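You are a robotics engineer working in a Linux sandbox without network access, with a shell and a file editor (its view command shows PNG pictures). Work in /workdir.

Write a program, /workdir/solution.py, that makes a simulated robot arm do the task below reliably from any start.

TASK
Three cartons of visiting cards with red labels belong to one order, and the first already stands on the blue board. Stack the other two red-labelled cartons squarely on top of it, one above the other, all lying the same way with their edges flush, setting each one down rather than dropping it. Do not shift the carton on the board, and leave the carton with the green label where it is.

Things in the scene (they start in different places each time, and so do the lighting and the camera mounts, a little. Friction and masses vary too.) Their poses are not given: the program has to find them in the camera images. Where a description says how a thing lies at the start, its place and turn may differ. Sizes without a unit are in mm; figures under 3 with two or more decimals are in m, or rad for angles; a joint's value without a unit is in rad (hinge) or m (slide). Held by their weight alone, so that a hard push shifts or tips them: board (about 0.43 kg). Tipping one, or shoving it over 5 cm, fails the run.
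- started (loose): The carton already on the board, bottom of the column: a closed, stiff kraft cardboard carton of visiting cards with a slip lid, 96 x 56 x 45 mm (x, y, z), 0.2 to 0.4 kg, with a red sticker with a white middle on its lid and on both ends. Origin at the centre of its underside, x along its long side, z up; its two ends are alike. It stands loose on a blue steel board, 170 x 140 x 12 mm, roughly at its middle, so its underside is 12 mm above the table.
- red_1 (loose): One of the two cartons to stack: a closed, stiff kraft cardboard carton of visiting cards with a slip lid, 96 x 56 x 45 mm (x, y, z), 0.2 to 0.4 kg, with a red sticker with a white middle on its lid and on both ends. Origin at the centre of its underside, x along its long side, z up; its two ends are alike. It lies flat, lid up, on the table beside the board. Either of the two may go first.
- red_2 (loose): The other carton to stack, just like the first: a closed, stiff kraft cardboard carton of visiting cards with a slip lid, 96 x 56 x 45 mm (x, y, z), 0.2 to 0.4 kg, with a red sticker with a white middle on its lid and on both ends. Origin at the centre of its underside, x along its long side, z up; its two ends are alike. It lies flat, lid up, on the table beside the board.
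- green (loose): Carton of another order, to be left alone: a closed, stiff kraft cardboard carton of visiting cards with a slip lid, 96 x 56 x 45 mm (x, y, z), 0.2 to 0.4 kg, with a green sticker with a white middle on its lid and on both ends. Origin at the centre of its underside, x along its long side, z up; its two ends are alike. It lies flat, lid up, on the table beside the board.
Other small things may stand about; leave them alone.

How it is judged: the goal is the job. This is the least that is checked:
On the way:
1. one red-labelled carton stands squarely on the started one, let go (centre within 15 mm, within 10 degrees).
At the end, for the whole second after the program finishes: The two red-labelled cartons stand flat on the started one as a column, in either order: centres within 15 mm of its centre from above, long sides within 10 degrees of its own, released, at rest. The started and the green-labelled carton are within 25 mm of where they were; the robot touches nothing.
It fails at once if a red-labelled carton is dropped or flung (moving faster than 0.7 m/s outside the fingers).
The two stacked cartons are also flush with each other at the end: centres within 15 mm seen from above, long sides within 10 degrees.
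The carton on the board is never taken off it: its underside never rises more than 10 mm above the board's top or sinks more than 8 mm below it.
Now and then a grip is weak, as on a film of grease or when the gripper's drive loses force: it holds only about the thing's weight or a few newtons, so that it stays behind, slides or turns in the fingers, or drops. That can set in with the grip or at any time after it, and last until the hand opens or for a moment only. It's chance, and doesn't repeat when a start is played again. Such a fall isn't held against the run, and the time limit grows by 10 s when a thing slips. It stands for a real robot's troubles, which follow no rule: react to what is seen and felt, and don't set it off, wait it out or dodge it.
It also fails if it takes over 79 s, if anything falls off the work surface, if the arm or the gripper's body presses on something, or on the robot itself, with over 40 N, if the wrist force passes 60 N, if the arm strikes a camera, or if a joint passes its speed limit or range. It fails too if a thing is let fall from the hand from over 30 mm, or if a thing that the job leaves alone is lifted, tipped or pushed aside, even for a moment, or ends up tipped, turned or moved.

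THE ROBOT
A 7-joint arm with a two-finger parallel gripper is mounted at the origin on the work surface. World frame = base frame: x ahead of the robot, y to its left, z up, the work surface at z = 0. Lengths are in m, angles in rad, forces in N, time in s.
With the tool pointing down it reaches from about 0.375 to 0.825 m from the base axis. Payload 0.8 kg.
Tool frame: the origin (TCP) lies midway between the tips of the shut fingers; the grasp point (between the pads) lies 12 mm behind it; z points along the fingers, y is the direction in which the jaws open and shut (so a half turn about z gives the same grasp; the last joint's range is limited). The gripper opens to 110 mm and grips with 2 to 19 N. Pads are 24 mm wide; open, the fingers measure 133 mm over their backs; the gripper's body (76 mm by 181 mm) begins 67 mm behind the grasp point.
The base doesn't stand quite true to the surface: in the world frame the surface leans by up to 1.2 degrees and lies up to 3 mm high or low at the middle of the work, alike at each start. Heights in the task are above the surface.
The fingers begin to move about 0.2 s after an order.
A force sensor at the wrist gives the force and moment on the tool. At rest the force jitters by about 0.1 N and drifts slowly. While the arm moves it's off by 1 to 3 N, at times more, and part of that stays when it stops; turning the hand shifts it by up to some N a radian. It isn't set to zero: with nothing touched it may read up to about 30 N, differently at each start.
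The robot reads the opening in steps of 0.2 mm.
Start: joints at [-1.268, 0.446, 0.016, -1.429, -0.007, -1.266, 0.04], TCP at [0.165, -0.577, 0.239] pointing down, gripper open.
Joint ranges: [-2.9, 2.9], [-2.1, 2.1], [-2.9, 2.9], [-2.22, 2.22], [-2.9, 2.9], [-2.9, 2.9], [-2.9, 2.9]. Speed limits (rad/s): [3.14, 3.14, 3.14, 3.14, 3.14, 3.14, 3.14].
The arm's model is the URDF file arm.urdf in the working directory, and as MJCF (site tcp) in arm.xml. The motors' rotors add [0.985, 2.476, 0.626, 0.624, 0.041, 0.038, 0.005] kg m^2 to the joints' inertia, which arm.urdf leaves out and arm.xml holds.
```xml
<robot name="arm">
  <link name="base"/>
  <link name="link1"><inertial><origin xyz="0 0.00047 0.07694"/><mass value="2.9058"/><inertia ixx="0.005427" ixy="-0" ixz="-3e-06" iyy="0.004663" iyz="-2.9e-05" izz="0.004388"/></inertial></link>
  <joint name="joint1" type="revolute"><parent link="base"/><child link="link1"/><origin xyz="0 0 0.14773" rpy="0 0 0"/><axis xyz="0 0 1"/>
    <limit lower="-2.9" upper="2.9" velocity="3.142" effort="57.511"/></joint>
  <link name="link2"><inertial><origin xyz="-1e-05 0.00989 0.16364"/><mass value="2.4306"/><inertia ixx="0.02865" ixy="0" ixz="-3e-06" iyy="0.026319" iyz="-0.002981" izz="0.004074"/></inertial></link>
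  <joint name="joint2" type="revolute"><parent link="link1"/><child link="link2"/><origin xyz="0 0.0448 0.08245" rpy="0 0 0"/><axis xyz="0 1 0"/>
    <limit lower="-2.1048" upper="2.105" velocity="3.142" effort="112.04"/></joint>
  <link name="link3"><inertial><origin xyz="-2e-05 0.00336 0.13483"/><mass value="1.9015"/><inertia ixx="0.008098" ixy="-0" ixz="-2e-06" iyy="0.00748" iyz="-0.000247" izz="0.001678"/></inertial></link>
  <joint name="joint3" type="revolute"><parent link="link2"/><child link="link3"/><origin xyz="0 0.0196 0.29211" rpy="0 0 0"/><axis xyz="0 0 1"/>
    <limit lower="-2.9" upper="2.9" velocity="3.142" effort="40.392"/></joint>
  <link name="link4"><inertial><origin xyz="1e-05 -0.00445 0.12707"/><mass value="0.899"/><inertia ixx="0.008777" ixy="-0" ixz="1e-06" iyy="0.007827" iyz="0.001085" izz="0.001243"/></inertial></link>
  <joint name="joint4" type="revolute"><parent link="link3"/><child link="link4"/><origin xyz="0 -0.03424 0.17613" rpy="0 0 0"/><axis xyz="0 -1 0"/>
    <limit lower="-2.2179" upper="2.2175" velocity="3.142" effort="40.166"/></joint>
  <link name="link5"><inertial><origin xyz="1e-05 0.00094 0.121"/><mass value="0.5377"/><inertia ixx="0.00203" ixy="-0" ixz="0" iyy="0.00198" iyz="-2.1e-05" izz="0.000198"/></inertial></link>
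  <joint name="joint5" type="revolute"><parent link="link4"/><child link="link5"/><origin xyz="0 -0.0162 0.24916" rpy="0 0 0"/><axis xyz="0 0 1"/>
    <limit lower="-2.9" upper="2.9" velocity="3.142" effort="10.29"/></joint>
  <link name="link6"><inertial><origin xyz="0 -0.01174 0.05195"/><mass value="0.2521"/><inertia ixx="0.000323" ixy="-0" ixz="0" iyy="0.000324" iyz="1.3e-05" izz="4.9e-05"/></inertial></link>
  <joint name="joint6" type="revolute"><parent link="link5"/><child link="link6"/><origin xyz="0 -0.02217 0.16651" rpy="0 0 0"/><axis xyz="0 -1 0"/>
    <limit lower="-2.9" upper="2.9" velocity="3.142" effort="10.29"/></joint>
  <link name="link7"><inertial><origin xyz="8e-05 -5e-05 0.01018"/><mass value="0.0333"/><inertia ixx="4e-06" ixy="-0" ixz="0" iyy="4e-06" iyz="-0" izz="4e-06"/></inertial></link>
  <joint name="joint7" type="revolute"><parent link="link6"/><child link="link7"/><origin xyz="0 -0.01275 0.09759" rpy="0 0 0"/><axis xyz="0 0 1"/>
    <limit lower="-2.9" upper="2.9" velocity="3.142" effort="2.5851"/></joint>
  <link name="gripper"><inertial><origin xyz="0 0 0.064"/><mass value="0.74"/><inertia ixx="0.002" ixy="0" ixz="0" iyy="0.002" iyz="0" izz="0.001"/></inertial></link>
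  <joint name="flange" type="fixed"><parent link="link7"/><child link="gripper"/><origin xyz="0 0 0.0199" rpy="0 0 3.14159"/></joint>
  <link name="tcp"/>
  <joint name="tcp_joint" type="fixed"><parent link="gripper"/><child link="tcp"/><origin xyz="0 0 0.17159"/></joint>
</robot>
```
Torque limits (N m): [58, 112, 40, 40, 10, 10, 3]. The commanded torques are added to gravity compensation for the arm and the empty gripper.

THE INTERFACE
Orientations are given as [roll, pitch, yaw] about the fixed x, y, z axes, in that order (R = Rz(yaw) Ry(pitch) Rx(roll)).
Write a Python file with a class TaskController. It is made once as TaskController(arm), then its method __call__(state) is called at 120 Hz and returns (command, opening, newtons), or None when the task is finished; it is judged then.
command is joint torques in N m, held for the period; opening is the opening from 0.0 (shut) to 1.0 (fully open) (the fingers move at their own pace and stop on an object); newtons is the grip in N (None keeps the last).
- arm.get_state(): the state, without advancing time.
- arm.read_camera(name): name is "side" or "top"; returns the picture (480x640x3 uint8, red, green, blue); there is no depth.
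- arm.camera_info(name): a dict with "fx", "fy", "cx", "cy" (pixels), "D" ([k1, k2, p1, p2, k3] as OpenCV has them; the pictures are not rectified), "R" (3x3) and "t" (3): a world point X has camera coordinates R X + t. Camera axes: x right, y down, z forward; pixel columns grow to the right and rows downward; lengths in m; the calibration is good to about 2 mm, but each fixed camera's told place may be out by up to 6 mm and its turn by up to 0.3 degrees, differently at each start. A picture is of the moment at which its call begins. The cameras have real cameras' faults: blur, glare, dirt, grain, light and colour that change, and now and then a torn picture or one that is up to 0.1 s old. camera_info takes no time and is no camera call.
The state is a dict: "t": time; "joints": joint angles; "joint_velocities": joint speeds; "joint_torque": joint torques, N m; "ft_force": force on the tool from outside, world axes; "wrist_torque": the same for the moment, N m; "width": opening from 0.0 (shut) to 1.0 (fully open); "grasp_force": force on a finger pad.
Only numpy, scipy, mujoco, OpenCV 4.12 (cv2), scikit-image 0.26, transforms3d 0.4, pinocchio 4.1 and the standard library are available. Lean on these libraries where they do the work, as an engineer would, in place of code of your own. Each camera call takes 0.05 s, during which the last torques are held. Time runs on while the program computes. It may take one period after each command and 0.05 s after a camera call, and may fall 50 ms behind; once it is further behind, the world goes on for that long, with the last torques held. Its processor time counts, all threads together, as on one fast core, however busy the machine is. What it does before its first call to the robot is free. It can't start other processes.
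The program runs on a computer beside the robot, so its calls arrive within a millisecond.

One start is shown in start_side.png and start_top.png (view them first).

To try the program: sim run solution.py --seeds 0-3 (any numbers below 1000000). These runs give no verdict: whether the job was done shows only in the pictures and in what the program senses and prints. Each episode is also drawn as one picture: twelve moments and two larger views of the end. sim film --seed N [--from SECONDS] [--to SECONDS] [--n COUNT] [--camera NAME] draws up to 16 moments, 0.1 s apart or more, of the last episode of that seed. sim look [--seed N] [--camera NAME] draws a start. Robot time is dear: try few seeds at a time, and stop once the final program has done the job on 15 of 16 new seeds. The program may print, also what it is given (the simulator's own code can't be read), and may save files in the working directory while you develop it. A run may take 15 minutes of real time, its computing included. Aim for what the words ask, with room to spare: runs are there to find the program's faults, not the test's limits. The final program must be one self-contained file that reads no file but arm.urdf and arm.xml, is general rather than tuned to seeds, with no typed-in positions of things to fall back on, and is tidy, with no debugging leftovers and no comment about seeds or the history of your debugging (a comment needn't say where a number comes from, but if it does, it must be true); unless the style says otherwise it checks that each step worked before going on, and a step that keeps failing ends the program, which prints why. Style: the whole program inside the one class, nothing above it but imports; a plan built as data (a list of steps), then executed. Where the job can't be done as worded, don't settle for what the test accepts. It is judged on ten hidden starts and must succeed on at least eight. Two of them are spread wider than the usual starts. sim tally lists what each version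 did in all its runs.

View /workdir/start_side.png

View /workdir/start_top.png

```bash
cd /workdir; ls -la; cat arm.xml; sim --help; nproc
```

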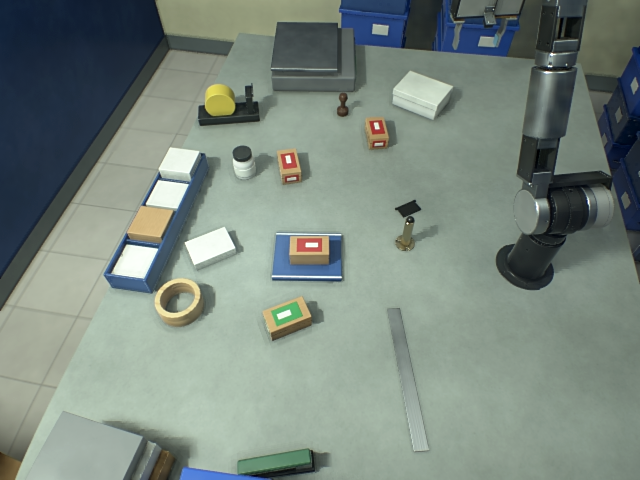

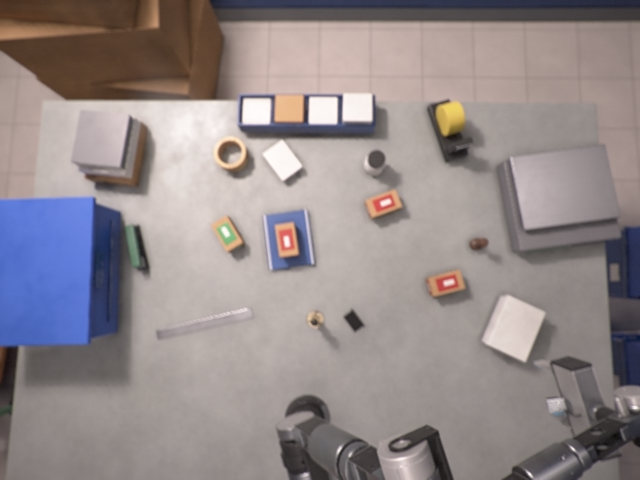

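```text
total 632
drwxr-xr-x  3 agent agent   4096 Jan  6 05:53 .
drwxr-xr-x 23 root  root    4096 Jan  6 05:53 ..
-rw-r--r--  1 agent agent   3439 Jan  1  1970 arm.urdf
-rw-r--r--  1 agent agent   2380 Jan  1  1970 arm.xml
drwxr-xr-x  2 agent agent   4096 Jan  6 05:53 pics
-rw-r--r--  1 agent agent 327855 Jan  1  1970 start_side.png
-rw-r--r--  1 agent agent 293811 Jan  1  1970 start_top.png
<mujoco model="arm">
  <compiler angle="radian" eulerseq="XYZ"/>
  <worldbody>
    <body name="link1" pos="0 0 0.14773" euler="0 0 0">
      <joint name="joint1" axis="0 0 1" range="-2.9 2.9" armature="0.985"/>
      <inertial pos="0 0.00047 0.07694" mass="2.9058" fullinertia="0.005427 0.004663 0.004388 -0 -3e-06 -2.9e-05"/>
      <body name="link2" pos="0 0.0448 0.08245" euler="0 0 0">
        <joint name="joint2" axis="0 1 0" range="-2.1048 2.105" armature="2.48"/>
        <inertial pos="-1e-05 0.00989 0.16364" mass="2.4306" fullinertia="0.02865 0.026319 0.004074 0 -3e-06 -0.002981"/>
        <body name="link3" pos="0 0.0196 0.29211" euler="0 0 0">
          <joint name="joint3" axis="0 0 1" range="-2.9 2.9" armature="0.626"/>
          <inertial pos="-2e-05 0.00336 0.13483" mass="1.9015" fullinertia="0.008098 0.00748 0.001678 -0 -2e-06 -0.000247"/>
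          <body name="link4" pos="0 -0.03424 0.17613" euler="0 0 0">
            <joint name="joint4" axis="0 -1 0" range="-2.2179 2.2175" armature="0.624"/>
            <inertial pos="1e-05 -0.00445 0.12707" mass="0.899" fullinertia="0.008777 0.007827 0.001243 -0 1e-06 0.001085"/>
            <body name="link5" pos="0 -0.0162 0.24916" euler="0 0 0">
              <joint name="joint5" axis="0 0 1" range="-2.9 2.9" armature="0.0406"/>
              <inertial pos="1e-05 0.00094 0.121" mass="0.5377" fullinertia="0.00203 0.00198 0.000198 -0 0 -2.1e-05"/>
              <body name="link6" pos="0 -0.02217 0.16651" euler="0 0 0">
                <joint name="joint6" axis="0 -1 0" range="-2.9 2.9" armature="0.0382"/>
                <inertial pos="0 -0.01174 0.05195" mass="0.2521" fullinertia="0.000323 0.000324 4.9e-05 -0 0 1.3e-05"/>
                <body name="link7" pos="0 -0.01275 0.09759" euler="0 0 0">
                  <joint name="joint7" axis="0 0 1" range="-2.9 2.9" armature="0.00488"/>
                  <inertial pos="8e-05 -5e-05 0.01018" mass="0.0333" fullinertia="4e-06 4e-06 4e-06 -0 0 -0"/>
                  <body name="gripper" pos="0 0 0.0199" euler="0 0 3.14159">
                    <inertial pos="0 0 0.064" mass="0.74" diaginertia="0.002 0.002 0.001"/>
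                    <site name="tcp" pos="0 0 0.17159"/>
                  </body>
                </body>
              </body>
            </body>
          </body>
        </body>
      </body>
    </body>
  </worldbody>
</mujoco>usage: sim [-h] {run,look,film,tally} ...

positional arguments:
  {run,look,film,tally}

options:
  -h, --help            show this help message and exit
4
```

```bash
cd /workdir; sim run --help; sim look --help; sim film --help; for s in 1 2 3 4 5 6; do sim look --seed $s; done; ls pics; python -c "import matplotlib; print('mpl')"
```

```text
usage: sim run [-h] [--seeds SEEDS] [--film] program

positional arguments:
  program

options:
  -h, --help     show this help message and exit
  --seeds SEEDS
  --film
usage: sim look [-h] [--seed SEED] [--camera CAMERA]

options:
  -h, --help       show this help message and exit
  --seed SEED
  --camera CAMERA
usage: sim film [-h] [--seed SEED] [--from START] [--to STOP] [--n N]
                [--camera CAMERA]

options:
  -h, --help       show this help message and exit
  --seed SEED
  --from START
  --to STOP
  --n N
  --camera CAMERA
picture: /workdir/pics/look_1.png
picture: /workdir/pics/look_2.png
picture: /workdir/pics/look_3.png
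picture: /workdir/pics/look_4.png
picture: /workdir/pics/look_5.png
picture: /workdir/pics/look_6.png
look_1.png
look_2.png
look_3.png
look_4.png
look_5.png
look_6.png
Traceback (most recent call last):
  File "<string>", line 1, in <module>
    import matplotlib; print('mpl')
    ^^^^^^^^^^^^^^^^^
ModuleNotFoundError: No module named 'matplotlib'
```

```bash
cd /workdir; python -c "
import cv2,numpy as np
ims=[cv2.imread(f'pics/look_{i}.png') for i in range(1,7)]
print(ims[0].shape)
cv2.imwrite('pics/m.png',np.vstack([np.hstack(ims[i:i+2]) for i in (0,2,4)]))"
```

View /workdir/pics/m.png

```text
(480, 640, 3)
```

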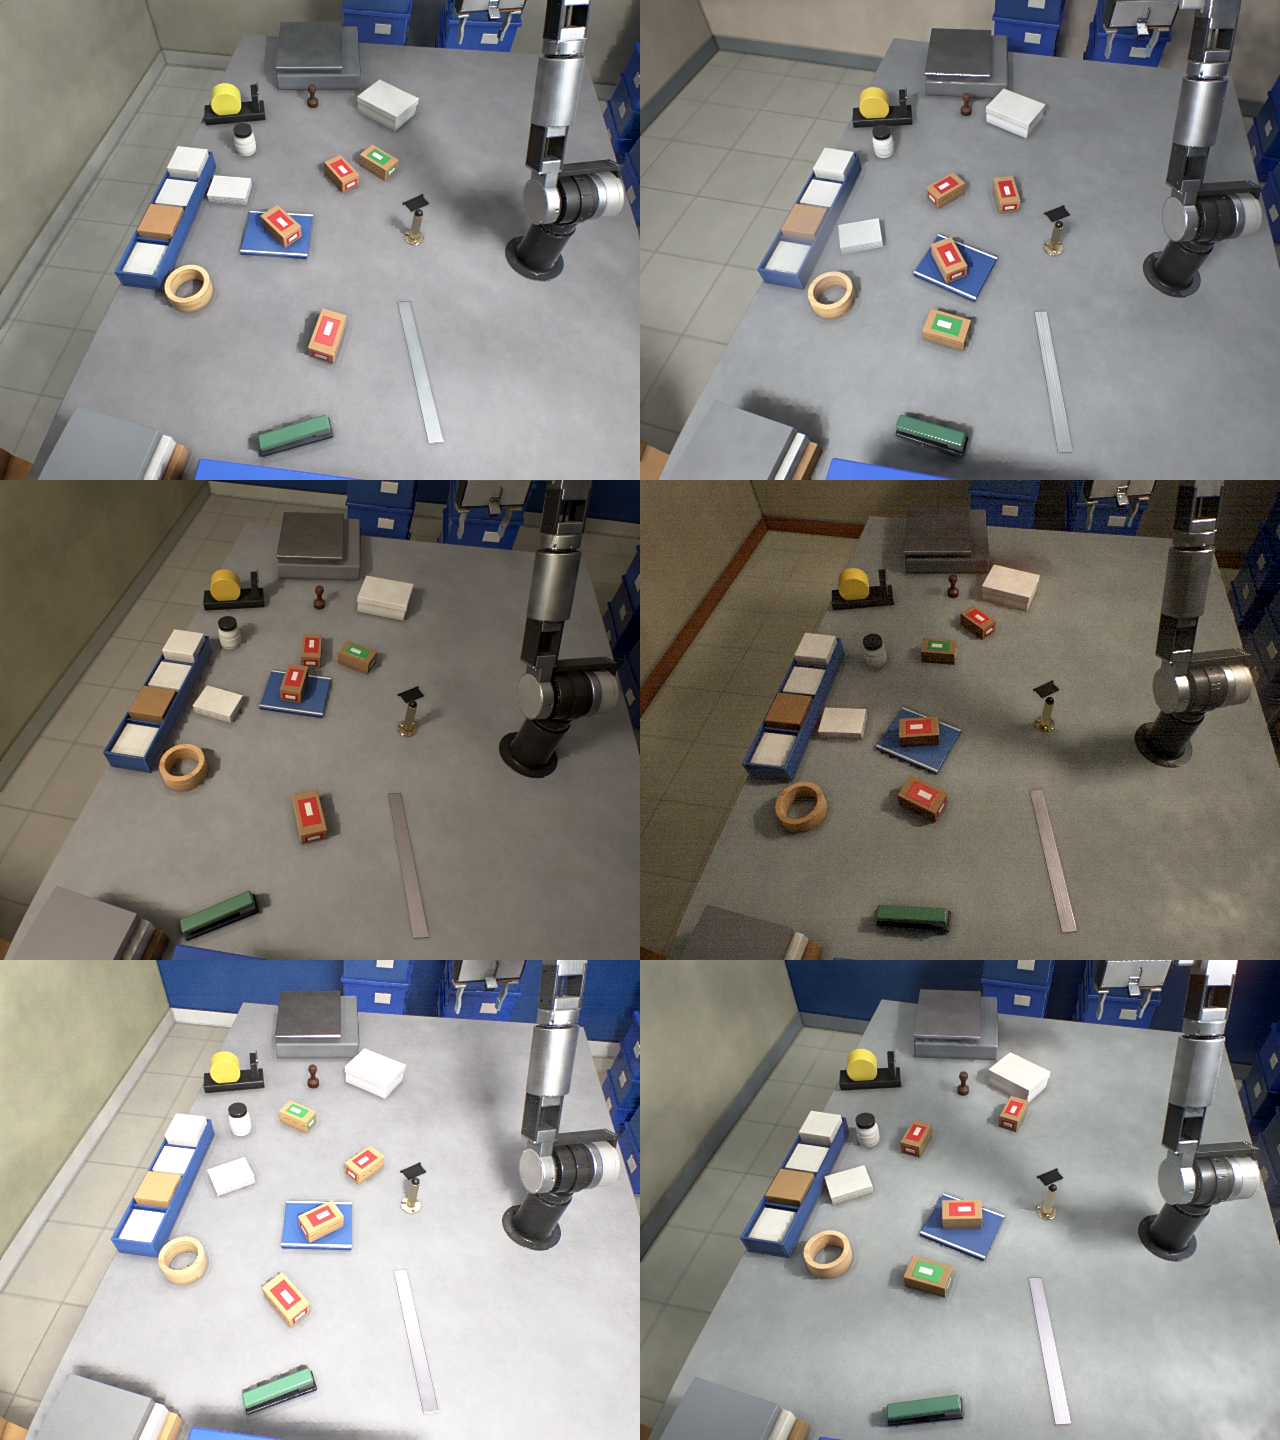

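```bash
cd /workdir; mkdir -p data; cat > cap.py <<'E'
import numpy as np, pickle, time, os
class TaskController:
    def __init__(s, arm):
        s.arm=arm; s.n=0; s.d={'side':[], 'top':[], 'st':[]}; s.q0=None
    def __call__(s, st):
        s.n+=1
        if s.q0 is None: s.q0=np.array(st['joints']); print(st)
        s.d['st'].append(st)
        if s.n<=8:
            c=['side','top'][s.n%2]; s.d[c].append(s.arm.read_camera(c))
            return np.zeros(7),1.0,None
        s.d['info']={c:s.arm.camera_info(c) for c in('side','top')}
        print(s.d['info']); print(st['t'], np.array(st['joints'])-s.q0)
        k=len(os.listdir('/workdir/data'))
        pickle.dump(s.d,open(f'/workdir/data/{time.time():.3f}.pkl','wb'))
        return None
E
time sim run cap.py --seeds 0-11 > cap.log; head -40 cap.log; ls data
```

```text
seed 0: ran (1.77 s)
  peaks (forces smoothed over 0.04 s; joint_speed as a share of its limit): {'wrist_N': 0.03, 'joint_speed': 0.0}
  printed:
    {'t': 0.0, 'joints': array([-1.26784913,  0.44682351,  0.0156956 , -1.43007181, -0.0068378 ,
           -1.26625225,  0.04044404]), 'joint_velocities': array([-2.43904891e-03, -1.01117291e-03, -2.01097323e-03, -7.81566534e-05,
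            1.14600231e-03,  3.73476737e-03,  3.70616197e-04]), 'joint_torque': array([ 2.83704782e-01, -1.70204552e+01, -4.16340451e-01,  6.90377751e+00,
           -3.07750465e-01, -1.51102911e-02,  2.10724502e-02]), 'ft_force': array([  8.01873017,  15.48480977, -25.94170013]), 'wrist_torque': array([ 0.52350506, -0.02604877,  0.14304173]), 'grasp_force': 0.0, 'width': 0.9991351056081573}
    {'side': {'fx': 479.2, 'fy': 479.2, 'cx': 321.4, 'cy': 210.7, 'D': array([ 0.16, -0.22,  0.  ,  0.  ,  0.  ]), 'R': array([[-0.98025636, -0.19533766,  0.03067029],
           [-0.16879595,  0.74589771, -0.64431711],
           [ 0.1029825 , -0.63677296, -0.76414318]]), 't': array([0.51596053, 0.15087174, 1.18816548])}, 'top': {'fx': 390.11, 'fy': 389.63, 'cx': 318.37, 'cy': 241.48, 'D': array([-5.351e-02,  6.217e-02,  3.000e-05,  8.800e-04, -2.040e-02]), 'R': array([[-0.00724063, -0.99991636,  0.01071667],
           [-0.99543228,  0.0061871 , -0.09526964],
           [ 0.09519537, -0.01135753, -0.99539382]]), 't': array([-0.04415381,  0.53889626,  1.13232509])}}
    0.4667 [ 4.88927502e-05  1.00567668e-05 -1.34825269e-05 -3.33174580e-05
     -2.73835264e-05  4.08521582e-05 -2.31616500e-05]
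seed 1: ran (1.77 s)
  peaks (forces smoothed over 0.04 s; joint_speed as a share of its limit): {'wrist_N': 0.03, 'joint_speed': 0.0}
  printed:
    {'t': 0.0, 'joints': array([-1.26782059,  0.44684967,  0.01565579, -1.43010023, -0.00682973,
           -1.26617674,  0.04038762]), 'joint_velocities': array([-0.00208468, -0.00011121,  0.00261241,  0.00201825,  0.00145019,
            0.00189533,  0.00106488]), 'joint_torque': array([ 2.86753336e-01, -1.69977711e+01, -4.05435359e-01,  6.93078044e+00,
           -2.87543723e-01, -6.39799264e-03,  2.07172776e-02]), 'ft_force': array([  2.32606027, -14.7102082 ,  -6.68801754]), 'wrist_torque': array([ 0.04174684, -0.02689831,  0.04582491]), 'grasp_force': 0.0, 'width': 0.9991351056081573}
    {'side': {'fx': 479.2, 'fy': 479.2, 'cx': 321.4, 'cy': 210.7, 'D': array([ 0.16, -0.22,  0.  ,  0.  ,  0.  ]), 'R': array([[-0.98724048, -0.15920441,  0.00319116],
           [-0.12420349,  0.75734639, -0.64109277],
           [ 0.09964798, -0.63330909, -0.76745676]]), 't': array([0.52113556, 0.11911659, 1.21037508])}, 'top': {'fx': 390.11, 'fy': 389.63, 'cx': 318.37, 'cy': 241.48, 'D': array([-5.351e-02,  6.217e-02,  3.000e-05,  8.800e-04, -2.040e-02]), 'R': array([[-0.02003627, -0.99978258,  0.00577462],
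           [-0.99432238,  0.01932245, -0.10464059],
           [ 0.10450626, -0.00783844, -0.99449334]]), 't': array([-0.02255634,  0.53485733,  1.15039629])}}
    0.4667 [-2.52509951e-06 -3.07181003e-05 -5.00977416e-05  3.33345792e-05
      1.30957427e-05 -3.62621612e-05  2.37113586e-05]
seed 2: ran (1.77 s)
  peaks (forces smoothed over 0.04 s; joint_speed as a share of its limit): {'wrist_N': 0.03, 'joint_speed': 0.0}
  printed:
    {'t': 0.0, 'joints': array([-1.26778216,  0.44685064,  0.01567415, -1.43007447, -0.00686079,
           -1.26615384,  0.04040664]), 'joint_velocities': array([ 0.00149489,  0.00085566,  0.00144822, -0.00184483,  0.00115104,
            0.00065885,  0.0003158 ]), 'joint_torque': array([ 2.83295551e-01, -1.70185926e+01, -4.39338597e-01,  6.90353008e+00,
           -3.01535904e-01, -1.35707509e-02, -3.46403210e-03]), 'ft_force': array([ -0.59888878,  -5.64818645, -22.24865051]), 'wrist_torque': array([ 0.10808775, -0.33242036,  0.0792582 ]), 'grasp_force': 0.0, 'width': 0.9991351056081573}
    {'side': {'fx': 479.2, 'fy': 479.2, 'cx': 321.4, 'cy': 210.7, 'D': array([ 0.16, -0.22,  0.  ,  0.  ,  0.  ]), 'R': array([[-0.97952457, -0.20053376,  0.01782751],
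           [-0.16487878,  0.74823575, -0.64261827],
           [ 0.11552747, -0.63239977, -0.76597907]]), 't': array([0.53179264, 0.15454162, 1.22138936])}, 'top': {'fx': 390.11, 'fy': 389.63, 'cx': 318.37, 'cy': 241.48, 'D': array([-5.351e-02,  6.217e-02,  3.000e-05,  8.800e-04, -2.040e-02]), 'R': array([[ 0.01501057, -0.99928044,  0.03483236],
           [-0.99487496, -0.01841002, -0.09942278],
           [ 0.09999251, -0.03316145, -0.99443543]]), 't': array([-0.05518652,  0.54018054,  1.15594826])}}
1799214868.869.pkl
1799214869.290.pkl
1799214869.740.pkl
1799214871.858.pkl
1799214876.345.pkl
1799214876.359.pkl
1799214877.879.pkl
1799214881.911.pkl
1799214885.719.pkl
1799214887.104.pkl
1799214887.812.pkl
1799214889.936.pkl

real	0m39.862s
user	0m0.038s
sys	0m0.000s
```

```bash
cd /workdir; cat > v.py <<'E'
import pickle,glob,cv2,numpy as np
D=[pickle.load(open(f,'rb')) for f in sorted(glob.glob('data/*.pkl'))]
for d in D:
    print([(-(d['info'][c]['R'].T@d['info'][c]['t'])).round(3) for c in ('side','top')])
ims=[cv2.resize(d['top'][0][120:360,160:520,::-1],None,fx=1.5,fy=1.5,interpolation=cv2.INTER_CUBIC) for d in D]
cv2.imwrite('pics/m.png',np.vstack([np.hstack(ims[i:i+3]) for i in range(0,12,3)]))
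ims=[cv2.resize(d['side'][0][100:380,180:450,::-1],None,fx=1.6,fy=1.6,interpolation=cv2.INTER_CUBIC) for d in D]
cv2.imwrite('pics/m2.png',np.vstack([np.hstack(ims[i:i+4]) for i in range(0,12,4)]))
E
python v.py
```

View /workdir/pics/m.png

View /workdir/pics/m2.png

```text
[array([0.388, 0.769, 0.99 ]), array([ 0.436, -0.024,  1.206])]
[array([0.405, 0.763, 1.025]), array([ 0.423, -0.007,  1.205])]
[array([0.409, 0.759, 1.004]), array([ 0.411, -0.024,  1.2  ])]
[array([0.409, 0.745, 0.989]), array([ 0.428, -0.035,  1.179])]
[array([0.392, 0.756, 1.009]), array([ 0.421, -0.012,  1.191])]
[array([0.425, 0.732, 1.018]), array([ 0.412, -0.037,  1.204])]
[array([0.409, 0.746, 1.003]), array([ 0.448, -0.038,  1.193])]
[array([0.391, 0.741, 1.01 ]), array([ 0.408, -0.033,  1.184])]
[array([0.424, 0.747, 1.028]), array([ 0.443, -0.015,  1.195])]
[array([0.422, 0.762, 1.012]), array([ 0.422, -0.025,  1.205])]
[array([0.427, 0.764, 1.028]), array([ 0.448, -0.033,  1.21 ])]
[array([0.416, 0.743, 1.032]), array([ 0.418, -0.032,  1.211])]
```

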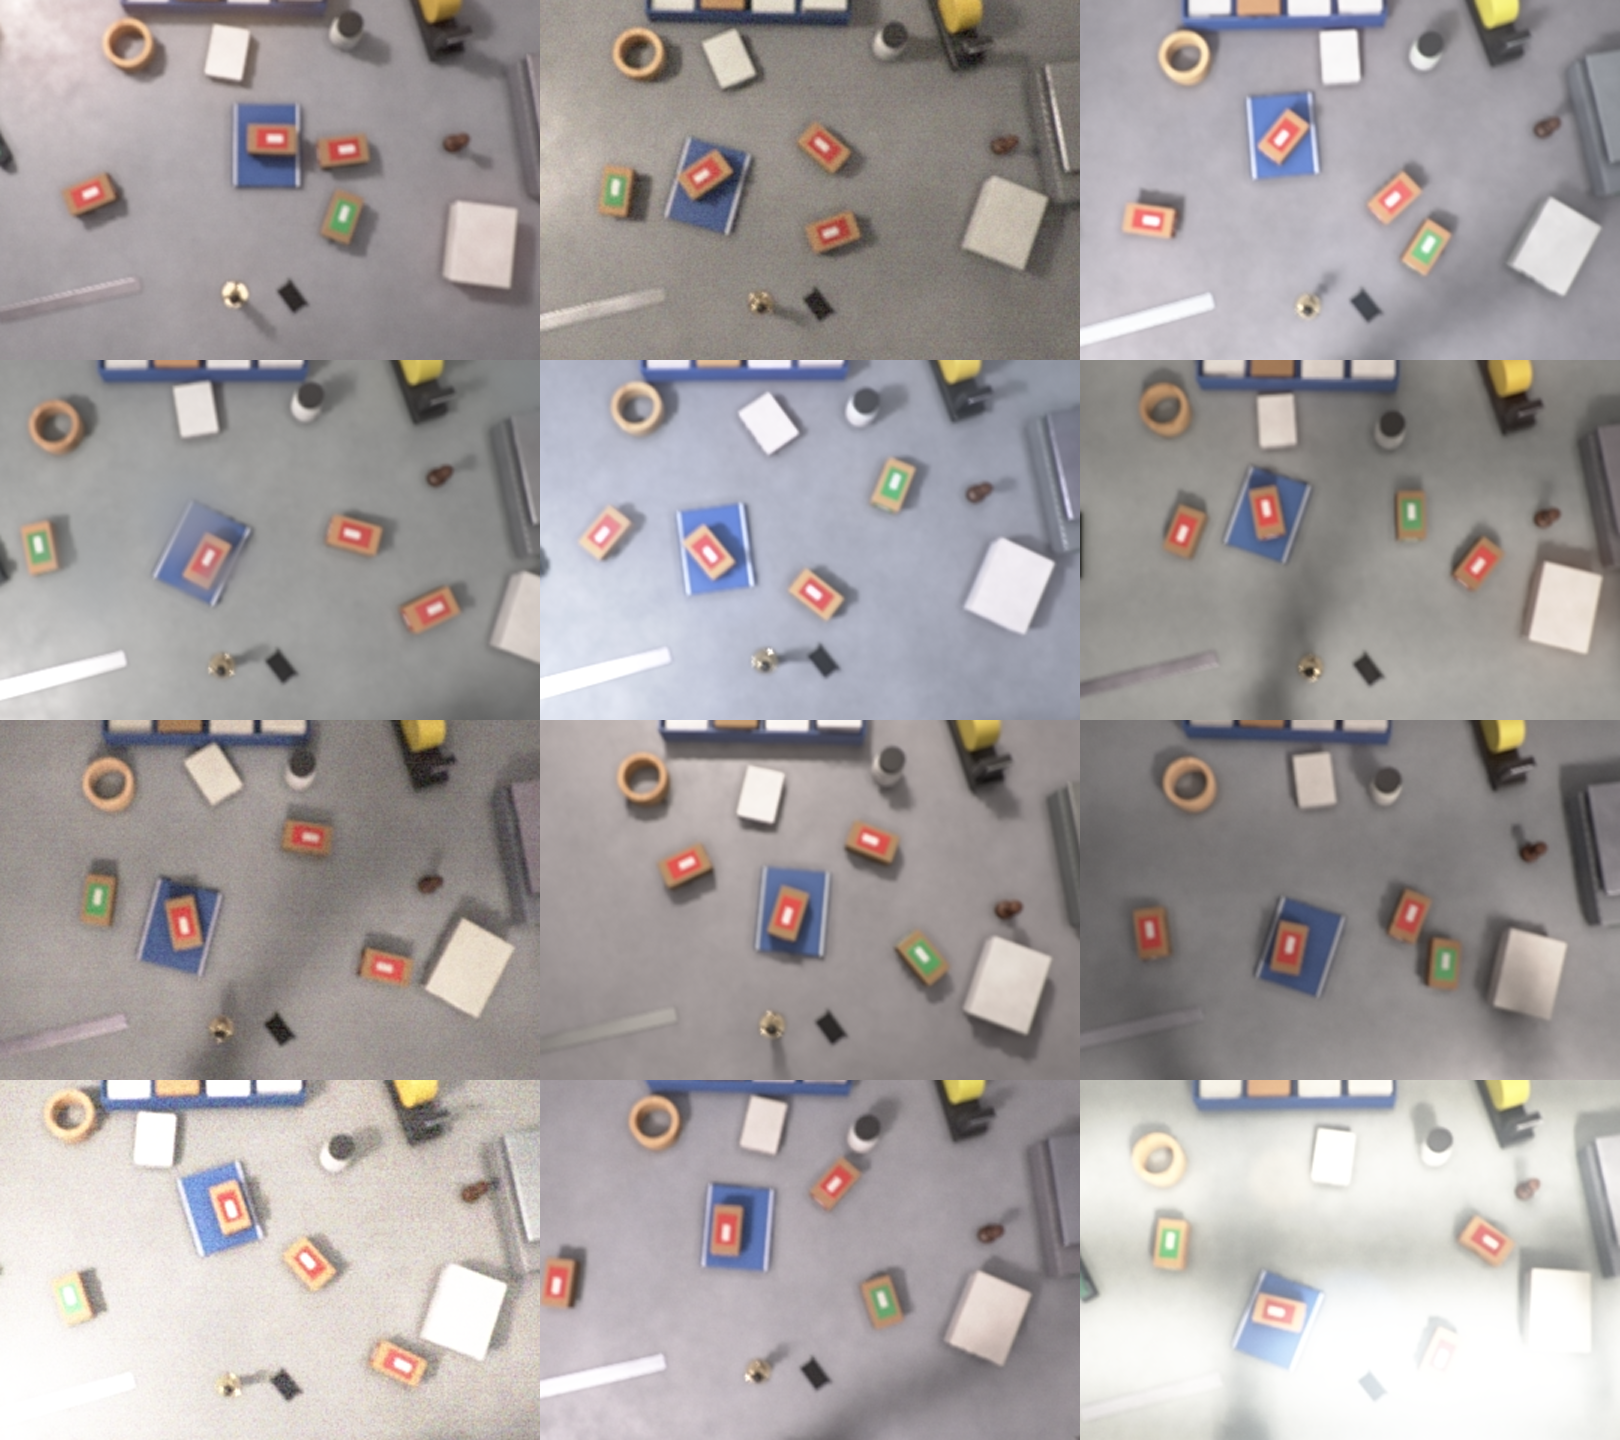

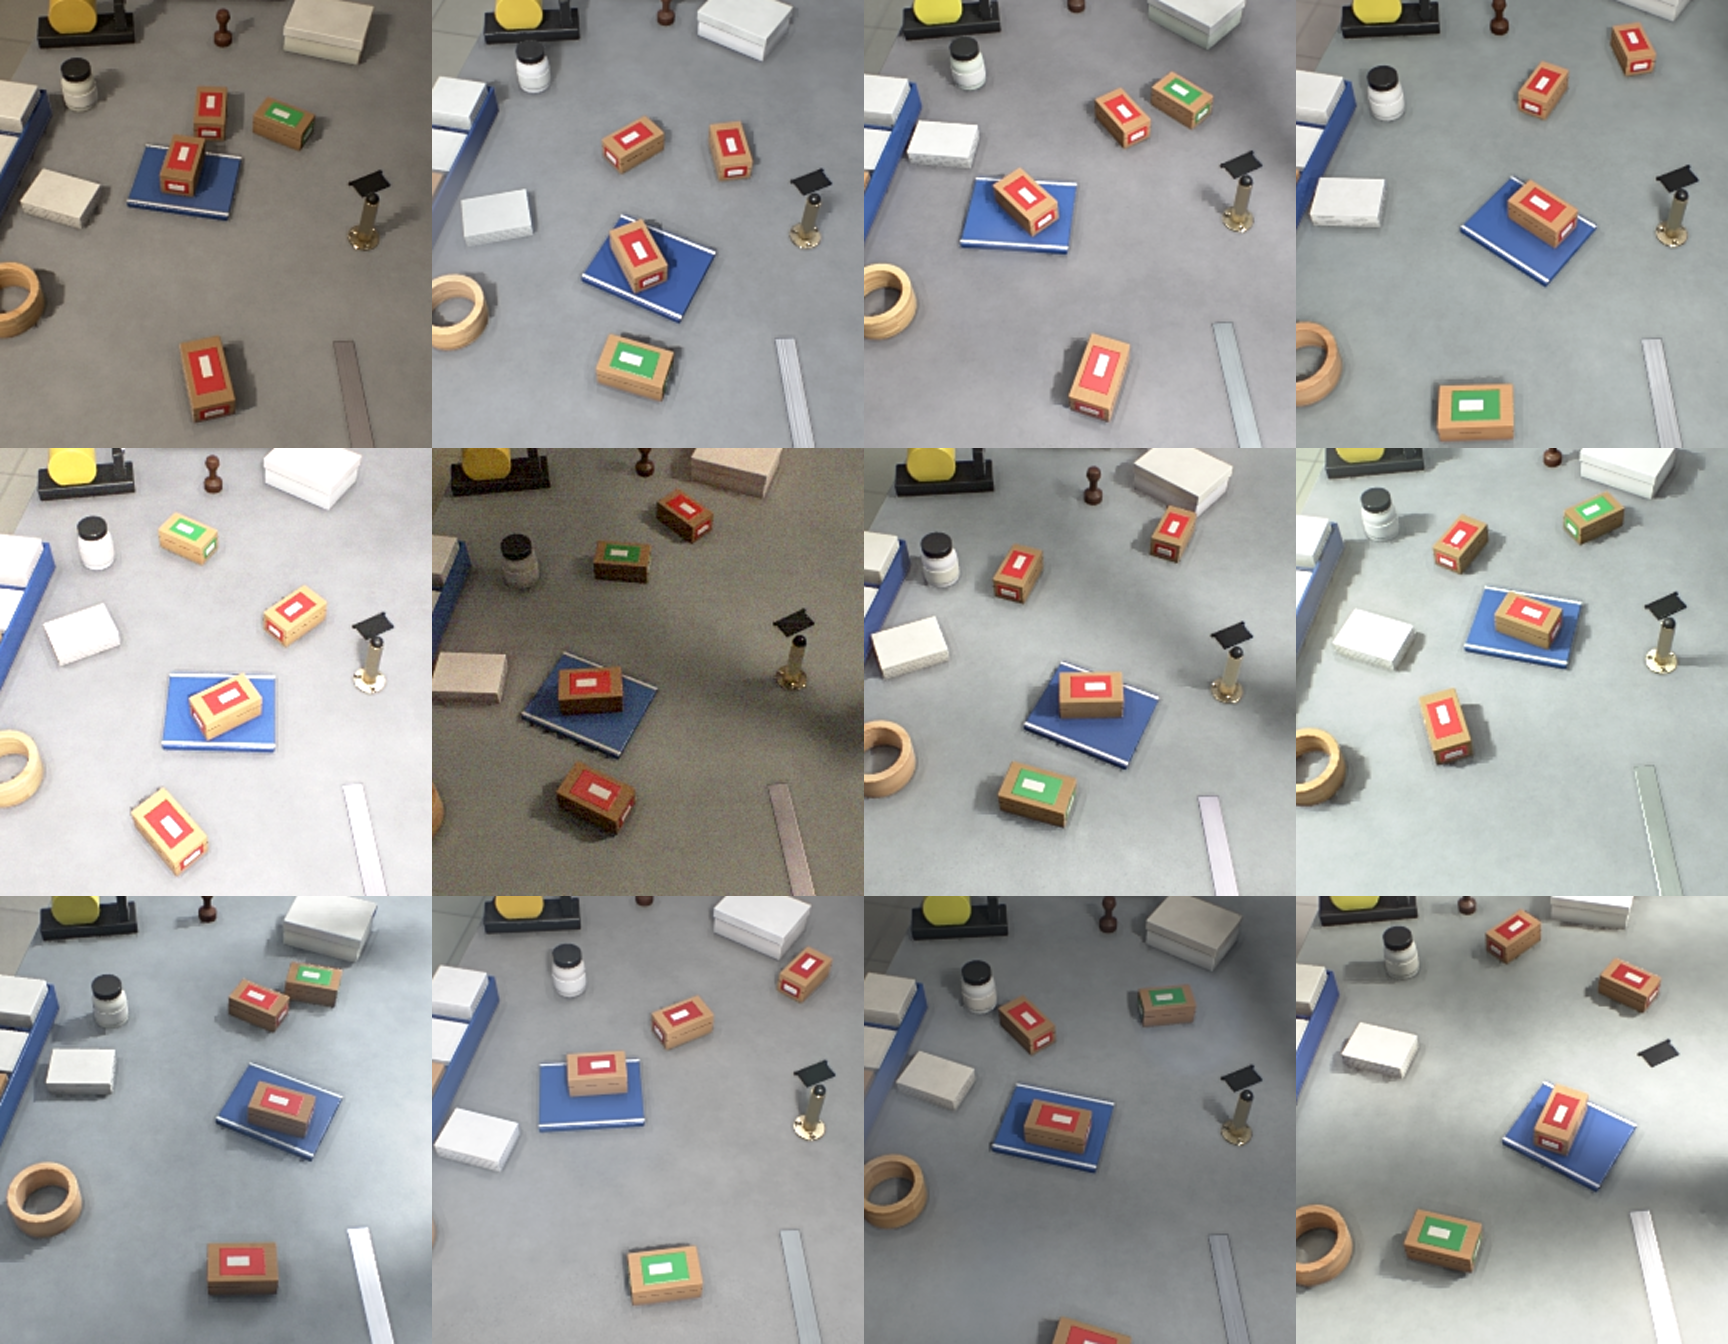

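```bash
cd /workdir; cat > v2.py <<'E'
import pickle,glob,cv2,numpy as np
D=[pickle.load(open(f,'rb')) for f in sorted(glob.glob('data/*.pkl'))]
def proj(I,X):
    K=np.array([[I['fx'],0,I['cx']],[0,I['fy'],I['cy']],[0,0,1]])
    return cv2.projectPoints(X.reshape(-1,3),cv2.Rodrigues(I['R'])[0],I['t'],K,I['D'])[0].reshape(X.shape[:-1]+(2,)).astype(np.float32)
ims=[]
for k,(u,v) in [(2,(328,332)),(3,(292,356)),(0,(309,336)),(7,(274,265)),(9,(325,335)),(1,(307,328))]:
    d=D[k]; im=np.mean(d['side'],0).astype(np.uint8)
    ims.append(cv2.resize(im[v-35:v+35,u-35:u+35,::-1],None,fx=7,fy=7,interpolation=cv2.INTER_CUBIC))
cv2.imwrite('pics/m.png',np.vstack([np.hstack(ims[:3]),np.hstack(ims[3:])]))
for d in D:
    print([[round(float(np.abs(a.astype(float)-d[c][0]).mean()),1) for a in d[c][1:]] for c in('side','top')])
E
python v2.py
```

View /workdir/pics/m.png

```text
[[1.0, 1.0, 1.0], [1.1, 1.1, 1.2]]
[[0.3, 0.3, 0.2], [4.5, 4.2, 5.0]]
[[1.4, 1.8, 0.6], [0.4, 0.4, 0.4]]
[[0.2, 0.2, 0.2], [0.3, 0.3, 0.3]]
[[2.0, 2.0, 2.0], [0.3, 0.3, 0.3]]
[[5.1, 5.2, 5.0], [3.7, 2.2, 5.3]]
[[3.6, 4.4, 1.5], [5.3, 4.7, 6.1]]
[[1.5, 1.8, 0.9], [0.6, 0.4, 0.9]]
[[0.8, 0.8, 0.8], [5.2, 3.1, 7.4]]
[[0.6, 0.7, 0.3], [6.2, 6.2, 6.2]]
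[[3.2, 4.0, 1.0], [1.2, 1.1, 1.1]]
[[9.8, 12.4, 2.8], [15.5, 9.1, 22.3]]
```

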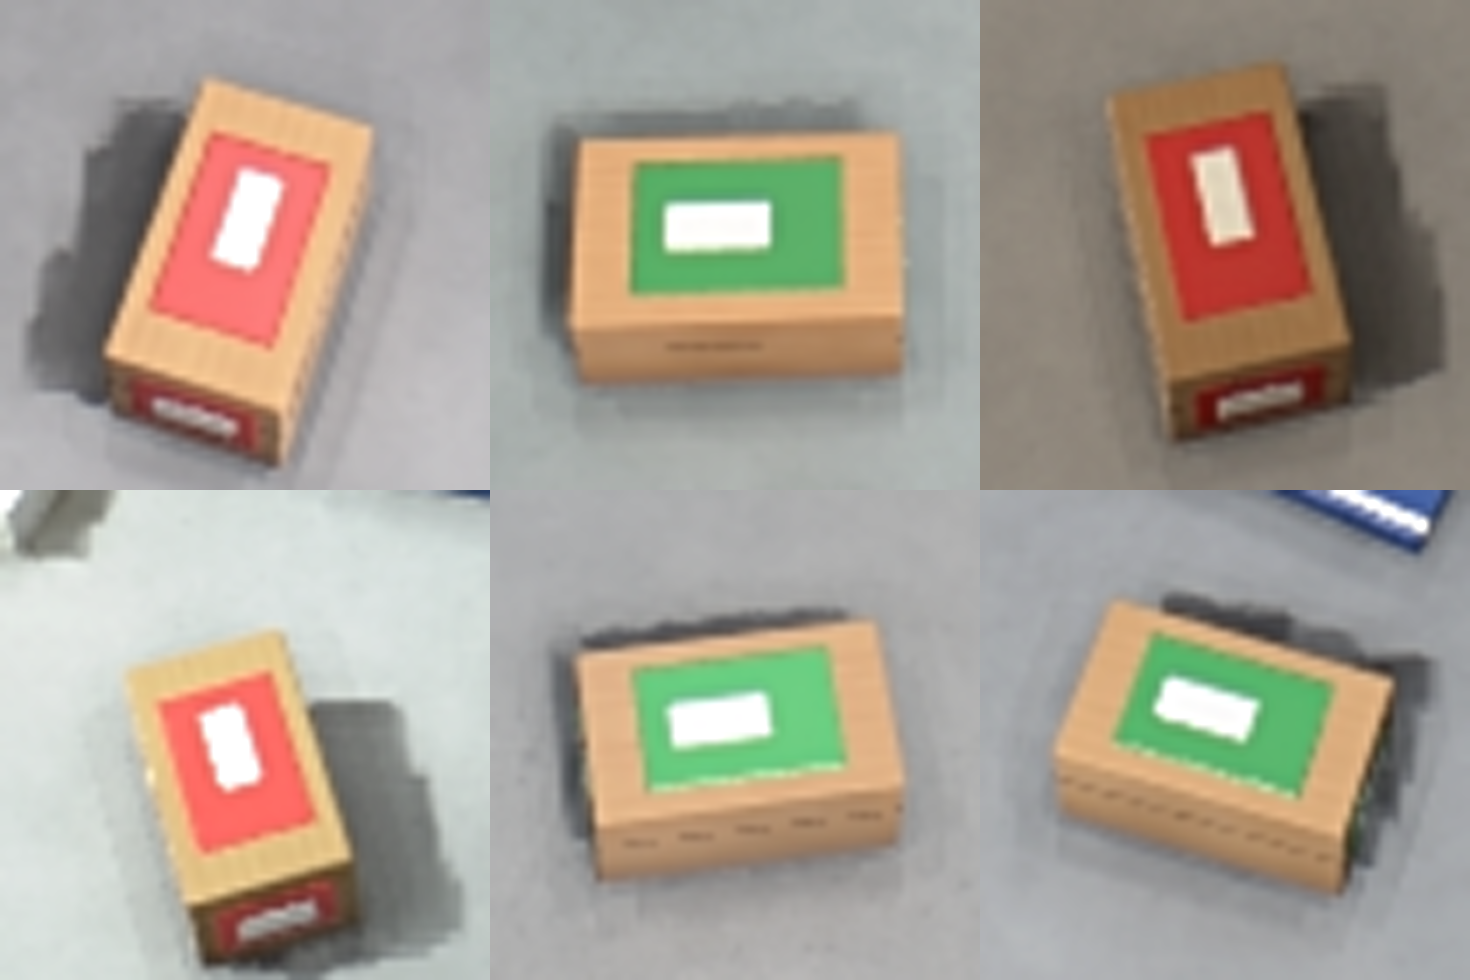

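```bash
cd /workdir; cat > meas.py <<'E'
import pickle,glob,cv2,numpy as np
from scipy.optimize import least_squares
from scipy.special import expit
D=[pickle.load(open(f,'rb')) for f in sorted(glob.glob('data/*.pkl'))]
def KK(I): return np.array([[I['fx'],0,I['cx']],[0,I['fy'],I['cy']],[0,0,1]])
def proj(I,X): return cv2.projectPoints(X.reshape(-1,3),cv2.Rodrigues(I['R'])[0],I['t'],KK(I),I['D'])[0].reshape(X.shape[:-1]+(2,))
def back(I,uv,z):
    n=cv2.undistortPoints(np.array([[uv]],float),KK(I),I['D'])[0,0]; r=I['R'].T@np.r_[n,1]; c=-I['R'].T@I['t']; return c+r*(z-c[2])/r[2]
def cover(P,px,s):
    e=np.roll(P,-1,0)-P; n=np.c_[-e[:,1],e[:,0]]/np.linalg.norm(e,axis=1)[:,None]
    n*=np.sign(((P.mean(0)-P)*n).sum(1))[:,None]
    return expit((px@n.T-(P*n).sum(1))/s).prod(1)
Q=np.array([[1,1],[1,-1],[-1,-1],[-1,1]])
ims=[]
for k,(u,v),yaw in [(2,(328,327),1.2),(3,(292,353),0),(0,(309,331),1.6),(7,(274,260),1.6),(9,(325,331),0),(1,(307,325),0),(8,(332,330),0),(11,(272,311),0)]:
    d=D[k]; im=np.mean(d['side'],0); I=d['info']['side']
    p0=back(I,(u,v),.045)
    px=np.mgrid[u-32:u+33,v-28:v+36].reshape(2,-1).T; y=im[px[:,1],px[:,0]]
    def W(p,L):
        c,s=np.cos(p[2]),np.sin(p[2]); return L@np.array([[c,s,0],[-s,c,0],[0,0,1]])+[p[0],p[1],0]
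    def res(p,show=False):
        f=lambda L:cover(proj(I,W(p,L)),px,abs(p[3]))
        top=lambda a,b,o=0:np.c_[Q*[a,b]+[o,0],[.045]*4]
        cs=[f(top(.048,.028)),f(top(p[4],p[5],p[9])),f(top(p[6],p[7],p[8]))]
        cam=-I['R'].T@I['t']-[p[0],p[1],0]; c,s=np.cos(p[2]),np.sin(p[2]); sx=np.sign(cam[0]*c+cam[1]*s); sy=np.sign(-cam[0]*s+cam[1]*c)
        end=lambda a,b,o:np.c_[[sx*.048]*4,Q*[a,b]+[0,o]]
        cs+=[f(end(.028,.0225,.0225)),f(end(*p[10:13])),f(end(*p[13:16])),f(np.c_[Q[:,0]*.048,[sy*.028]*4,Q[:,1]*.0225+.0225])]
        A=np.c_[np.array(cs).T,np.ones(len(px))]
        Y=np.c_[y[:,0]-y[:,1],y[:,1]-y[:,2],.25*y[:,1]]
        r=Y-A@np.linalg.lstsq(A,Y,rcond=None)[0]
        return r.ravel()
    best=min((least_squares(res,[p0[0],p0[1],yaw+dy,.4,.031,.02,.015,.007,o,0,.02,.013,.02,.013,.005,.02],x_scale=[.001,.001,.02,.1]+[.001]*12,loss='soft_l1',f_scale=5,max_nfev=40) for o in(-.006,.006) for dy in(0,.3)),key=lambda r:r.cost)
    p=best.x; print(k,p[:4].round(3),(p[4:]*1000).round(1))
    g=np.mgrid[-.07:.07:.0004,-.05:.05:.0004]; L=np.stack([g[0],g[1],g[0]*0+.045],-1)
    m=proj(I,W(p,L)).astype(np.float32); ims.append(cv2.remap(im.astype(np.uint8),m,None,cv2.INTER_CUBIC)[...,::-1])
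import mujoco
m=mujoco.MjModel.from_xml_path('arm.xml'); dd=mujoco.MjData(m)
def fk(q): dd.qpos[:]=q; mujoco.mj_kinematics(m,dd); return dd.site_xpos[0].copy(),dd.site_xmat[0].reshape(3,3).copy()
print(fk([-1.268, 0.446, 0.016, -1.429, -0.007, -1.266, 0.04]))
for z in(.015,.15,.25):
  for r in(.3,.34,.375,.5,.75,.82):
    f=lambda a:np.r_[np.hypot(*fk([0,a[0],0,a[1],0,a[0]-a[1]-np.pi,0])[0][:2])-r,fk([0,a[0],0,a[1],0,a[0]-a[1]-np.pi,0])[0][2]-z]
    s=least_squares(f,[.5,-1.5]); print(z,r,s.x.round(2),round(s.cost,6))
# heights of clutter by triangulation
d=D[2]
for name,a,b in [('brass',(418,212),(312,323)),('jar',(244,131),(392,152)),('stamp',(313,89),(475,203))]:
    for z in np.arange(.03,.13,.01): print(name,round(z,2),back(d['info']['side'],a,z).round(3),back(d['info']['top'],b,z).round(3))
E
python meas.py
```

```text
2 [0.468 0.297 1.413 0.469] [31.1 19.8 15.9  7.2 -6.9 -0.7 20.7 14.6 26.9 13.1 -6.  21.6]
3 [0.521 0.343 0.232 0.523] [ 3.040e+01  1.950e+01  1.560e+01  7.300e+00  5.900e+00  2.000e-01
 -2.570e+01 -5.410e+01 -1.100e+00  5.658e+02  3.137e+02  1.750e+02]
0 [0.487 0.281 1.986 0.501] [31.  19.9 15.5  6.9 -6.9 -0.7 19.9 12.9 24.3 13.1  6.9 20.8]
7 [0.604 0.17  2.055 0.495] [ 3.160e+01  2.050e+01  3.799e+02 -2.620e+01  2.100e+00 -1.300e+00
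  2.560e+01  1.400e+01  6.160e+01  5.050e+01  1.356e+02  3.000e-01]
9 [0.473 0.301 0.344 0.522] [  30.5   19.5   15.6    7.5    5.3   -0.6   90.1    0.   -60.  -190.5
 -488.9   31.5]
1 [ 0.519  0.283 -0.095  0.53 ] [  30.5   19.6   15.6    7.5    6.9    0.9   23.8  -10.7   22.3  -97.1
 -270.4  146.4]
8 [0.462 0.268 0.187 0.519] [ 3.070e+01  1.980e+01  1.540e+01 -6.800e+00  5.700e+00 -1.000e-01
 -4.320e+01 -1.458e+02 -4.400e+00  1.411e+02 -4.745e+02  1.326e+03]
11 [ 0.584  0.273 -0.096  0.542] [ 3.0600e+01  1.9800e+01  1.5700e+01  7.3000e+00  6.9000e+00  8.0000e-01
  1.7745e+03  2.2360e+02 -3.9900e+01  9.9970e+02  9.0800e+01 -5.9050e+02]
(array([ 0.16527001, -0.57697636,  0.23869645]), array([[ 2.75711930e-01, -9.61240219e-01,  4.15578625e-04],
       [-9.61240095e-01, -2.75712132e-01, -5.47131833e-04],
       [ 6.40505192e-04, -2.48620063e-04, -9.99999764e-01]]))
0.015 0.3 [ 0.27 -2.44] 0.0
0.015 0.34 [ 0.33 -2.34] 0.0
0.015 0.375 [ 0.37 -2.26] 0.0
0.015 0.5 [ 0.54 -1.93] 0.0
0.015 0.75 [ 0.96 -1.1 ] 0.0
0.015 0.82 [ 1.13 -0.75] 0.0
0.15 0.3 [-0.06 -2.3 ] 0.0
0.15 0.34 [ 0.03 -2.21] 0.0
0.15 0.375 [ 0.1  -2.14] 0.0
0.15 0.5 [ 0.34 -1.83] 0.0
0.15 0.75 [ 0.84 -0.99] 0.0
0.15 0.82 [ 1.04 -0.59] 0.0
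0.25 0.3 [-0.19 -2.13] 0.0
0.25 0.34 [-0.1  -2.06] 0.0
0.25 0.375 [-0.02 -1.98] 0.0
0.25 0.5 [ 0.24 -1.69] 0.0
0.25 0.75 [ 0.8  -0.82] 0.0
0.25 0.82 [ 1.08 -0.27] 0.0
brass 0.03 [ 0.284 -0.081  0.03 ] [ 0.292 -0.009  0.03 ]
brass 0.04 [ 0.285 -0.072  0.04 ] [ 0.293 -0.009  0.04 ]
brass 0.05 [ 0.286 -0.064  0.05 ] [ 0.294 -0.01   0.05 ]
brass 0.06 [ 0.288 -0.055  0.06 ] [ 0.295 -0.01   0.06 ]
brass 0.07 [ 0.289 -0.046  0.07 ] [ 0.296 -0.01   0.07 ]
brass 0.08 [ 0.29  -0.038  0.08 ] [ 0.297 -0.01   0.08 ]
brass 0.09 [ 0.292 -0.029  0.09 ] [ 0.298 -0.01   0.09 ]
brass 0.1 [ 0.293 -0.02   0.1  ] [ 0.299 -0.01   0.1  ]
brass 0.11 [ 0.294 -0.012  0.11 ] [ 0.3  -0.01  0.11]
brass 0.12 [ 0.295 -0.003  0.12 ] [ 0.301 -0.01   0.12 ]
jar 0.03 [ 0.818 -0.318  0.03 ] [ 0.81  -0.267  0.03 ]
jar 0.04 [ 0.814 -0.307  0.04 ] [ 0.806 -0.265  0.04 ]
jar 0.05 [ 0.81  -0.296  0.05 ] [ 0.803 -0.263  0.05 ]
jar 0.06 [ 0.805 -0.285  0.06 ] [ 0.799 -0.261  0.06 ]
jar 0.07 [ 0.801 -0.274  0.07 ] [ 0.796 -0.259  0.07 ]
jar 0.08 [ 0.797 -0.263  0.08 ] [ 0.792 -0.257  0.08 ]
jar 0.09 [ 0.793 -0.252  0.09 ] [ 0.789 -0.255  0.09 ]
jar 0.1 [ 0.789 -0.241  0.1  ] [ 0.786 -0.253  0.1  ]
jar 0.11 [ 0.784 -0.23   0.11 ] [ 0.782 -0.251  0.11 ]
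jar 0.12 [ 0.78  -0.219  0.12 ] [ 0.779 -0.249  0.12 ]
stamp 0.03 [ 0.646 -0.559  0.03 ] [ 0.644 -0.517  0.03 ]
stamp 0.04 [ 0.644 -0.546  0.04 ] [ 0.642 -0.513  0.04 ]
stamp 0.05 [ 0.642 -0.532  0.05 ] [ 0.64  -0.509  0.05 ]
stamp 0.06 [ 0.639 -0.519  0.06 ] [ 0.638 -0.504  0.06 ]
stamp 0.07 [ 0.637 -0.505  0.07 ] [ 0.636 -0.5    0.07 ]
stamp 0.08 [ 0.634 -0.492  0.08 ] [ 0.634 -0.496  0.08 ]
stamp 0.09 [ 0.632 -0.478  0.09 ] [ 0.632 -0.492  0.09 ]
stamp 0.1 [ 0.629 -0.465  0.1  ] [ 0.63  -0.488  0.1  ]
stamp 0.11 [ 0.627 -0.451  0.11 ] [ 0.628 -0.483  0.11 ]
stamp 0.12 [ 0.624 -0.438  0.12 ] [ 0.626 -0.479  0.12 ]
```

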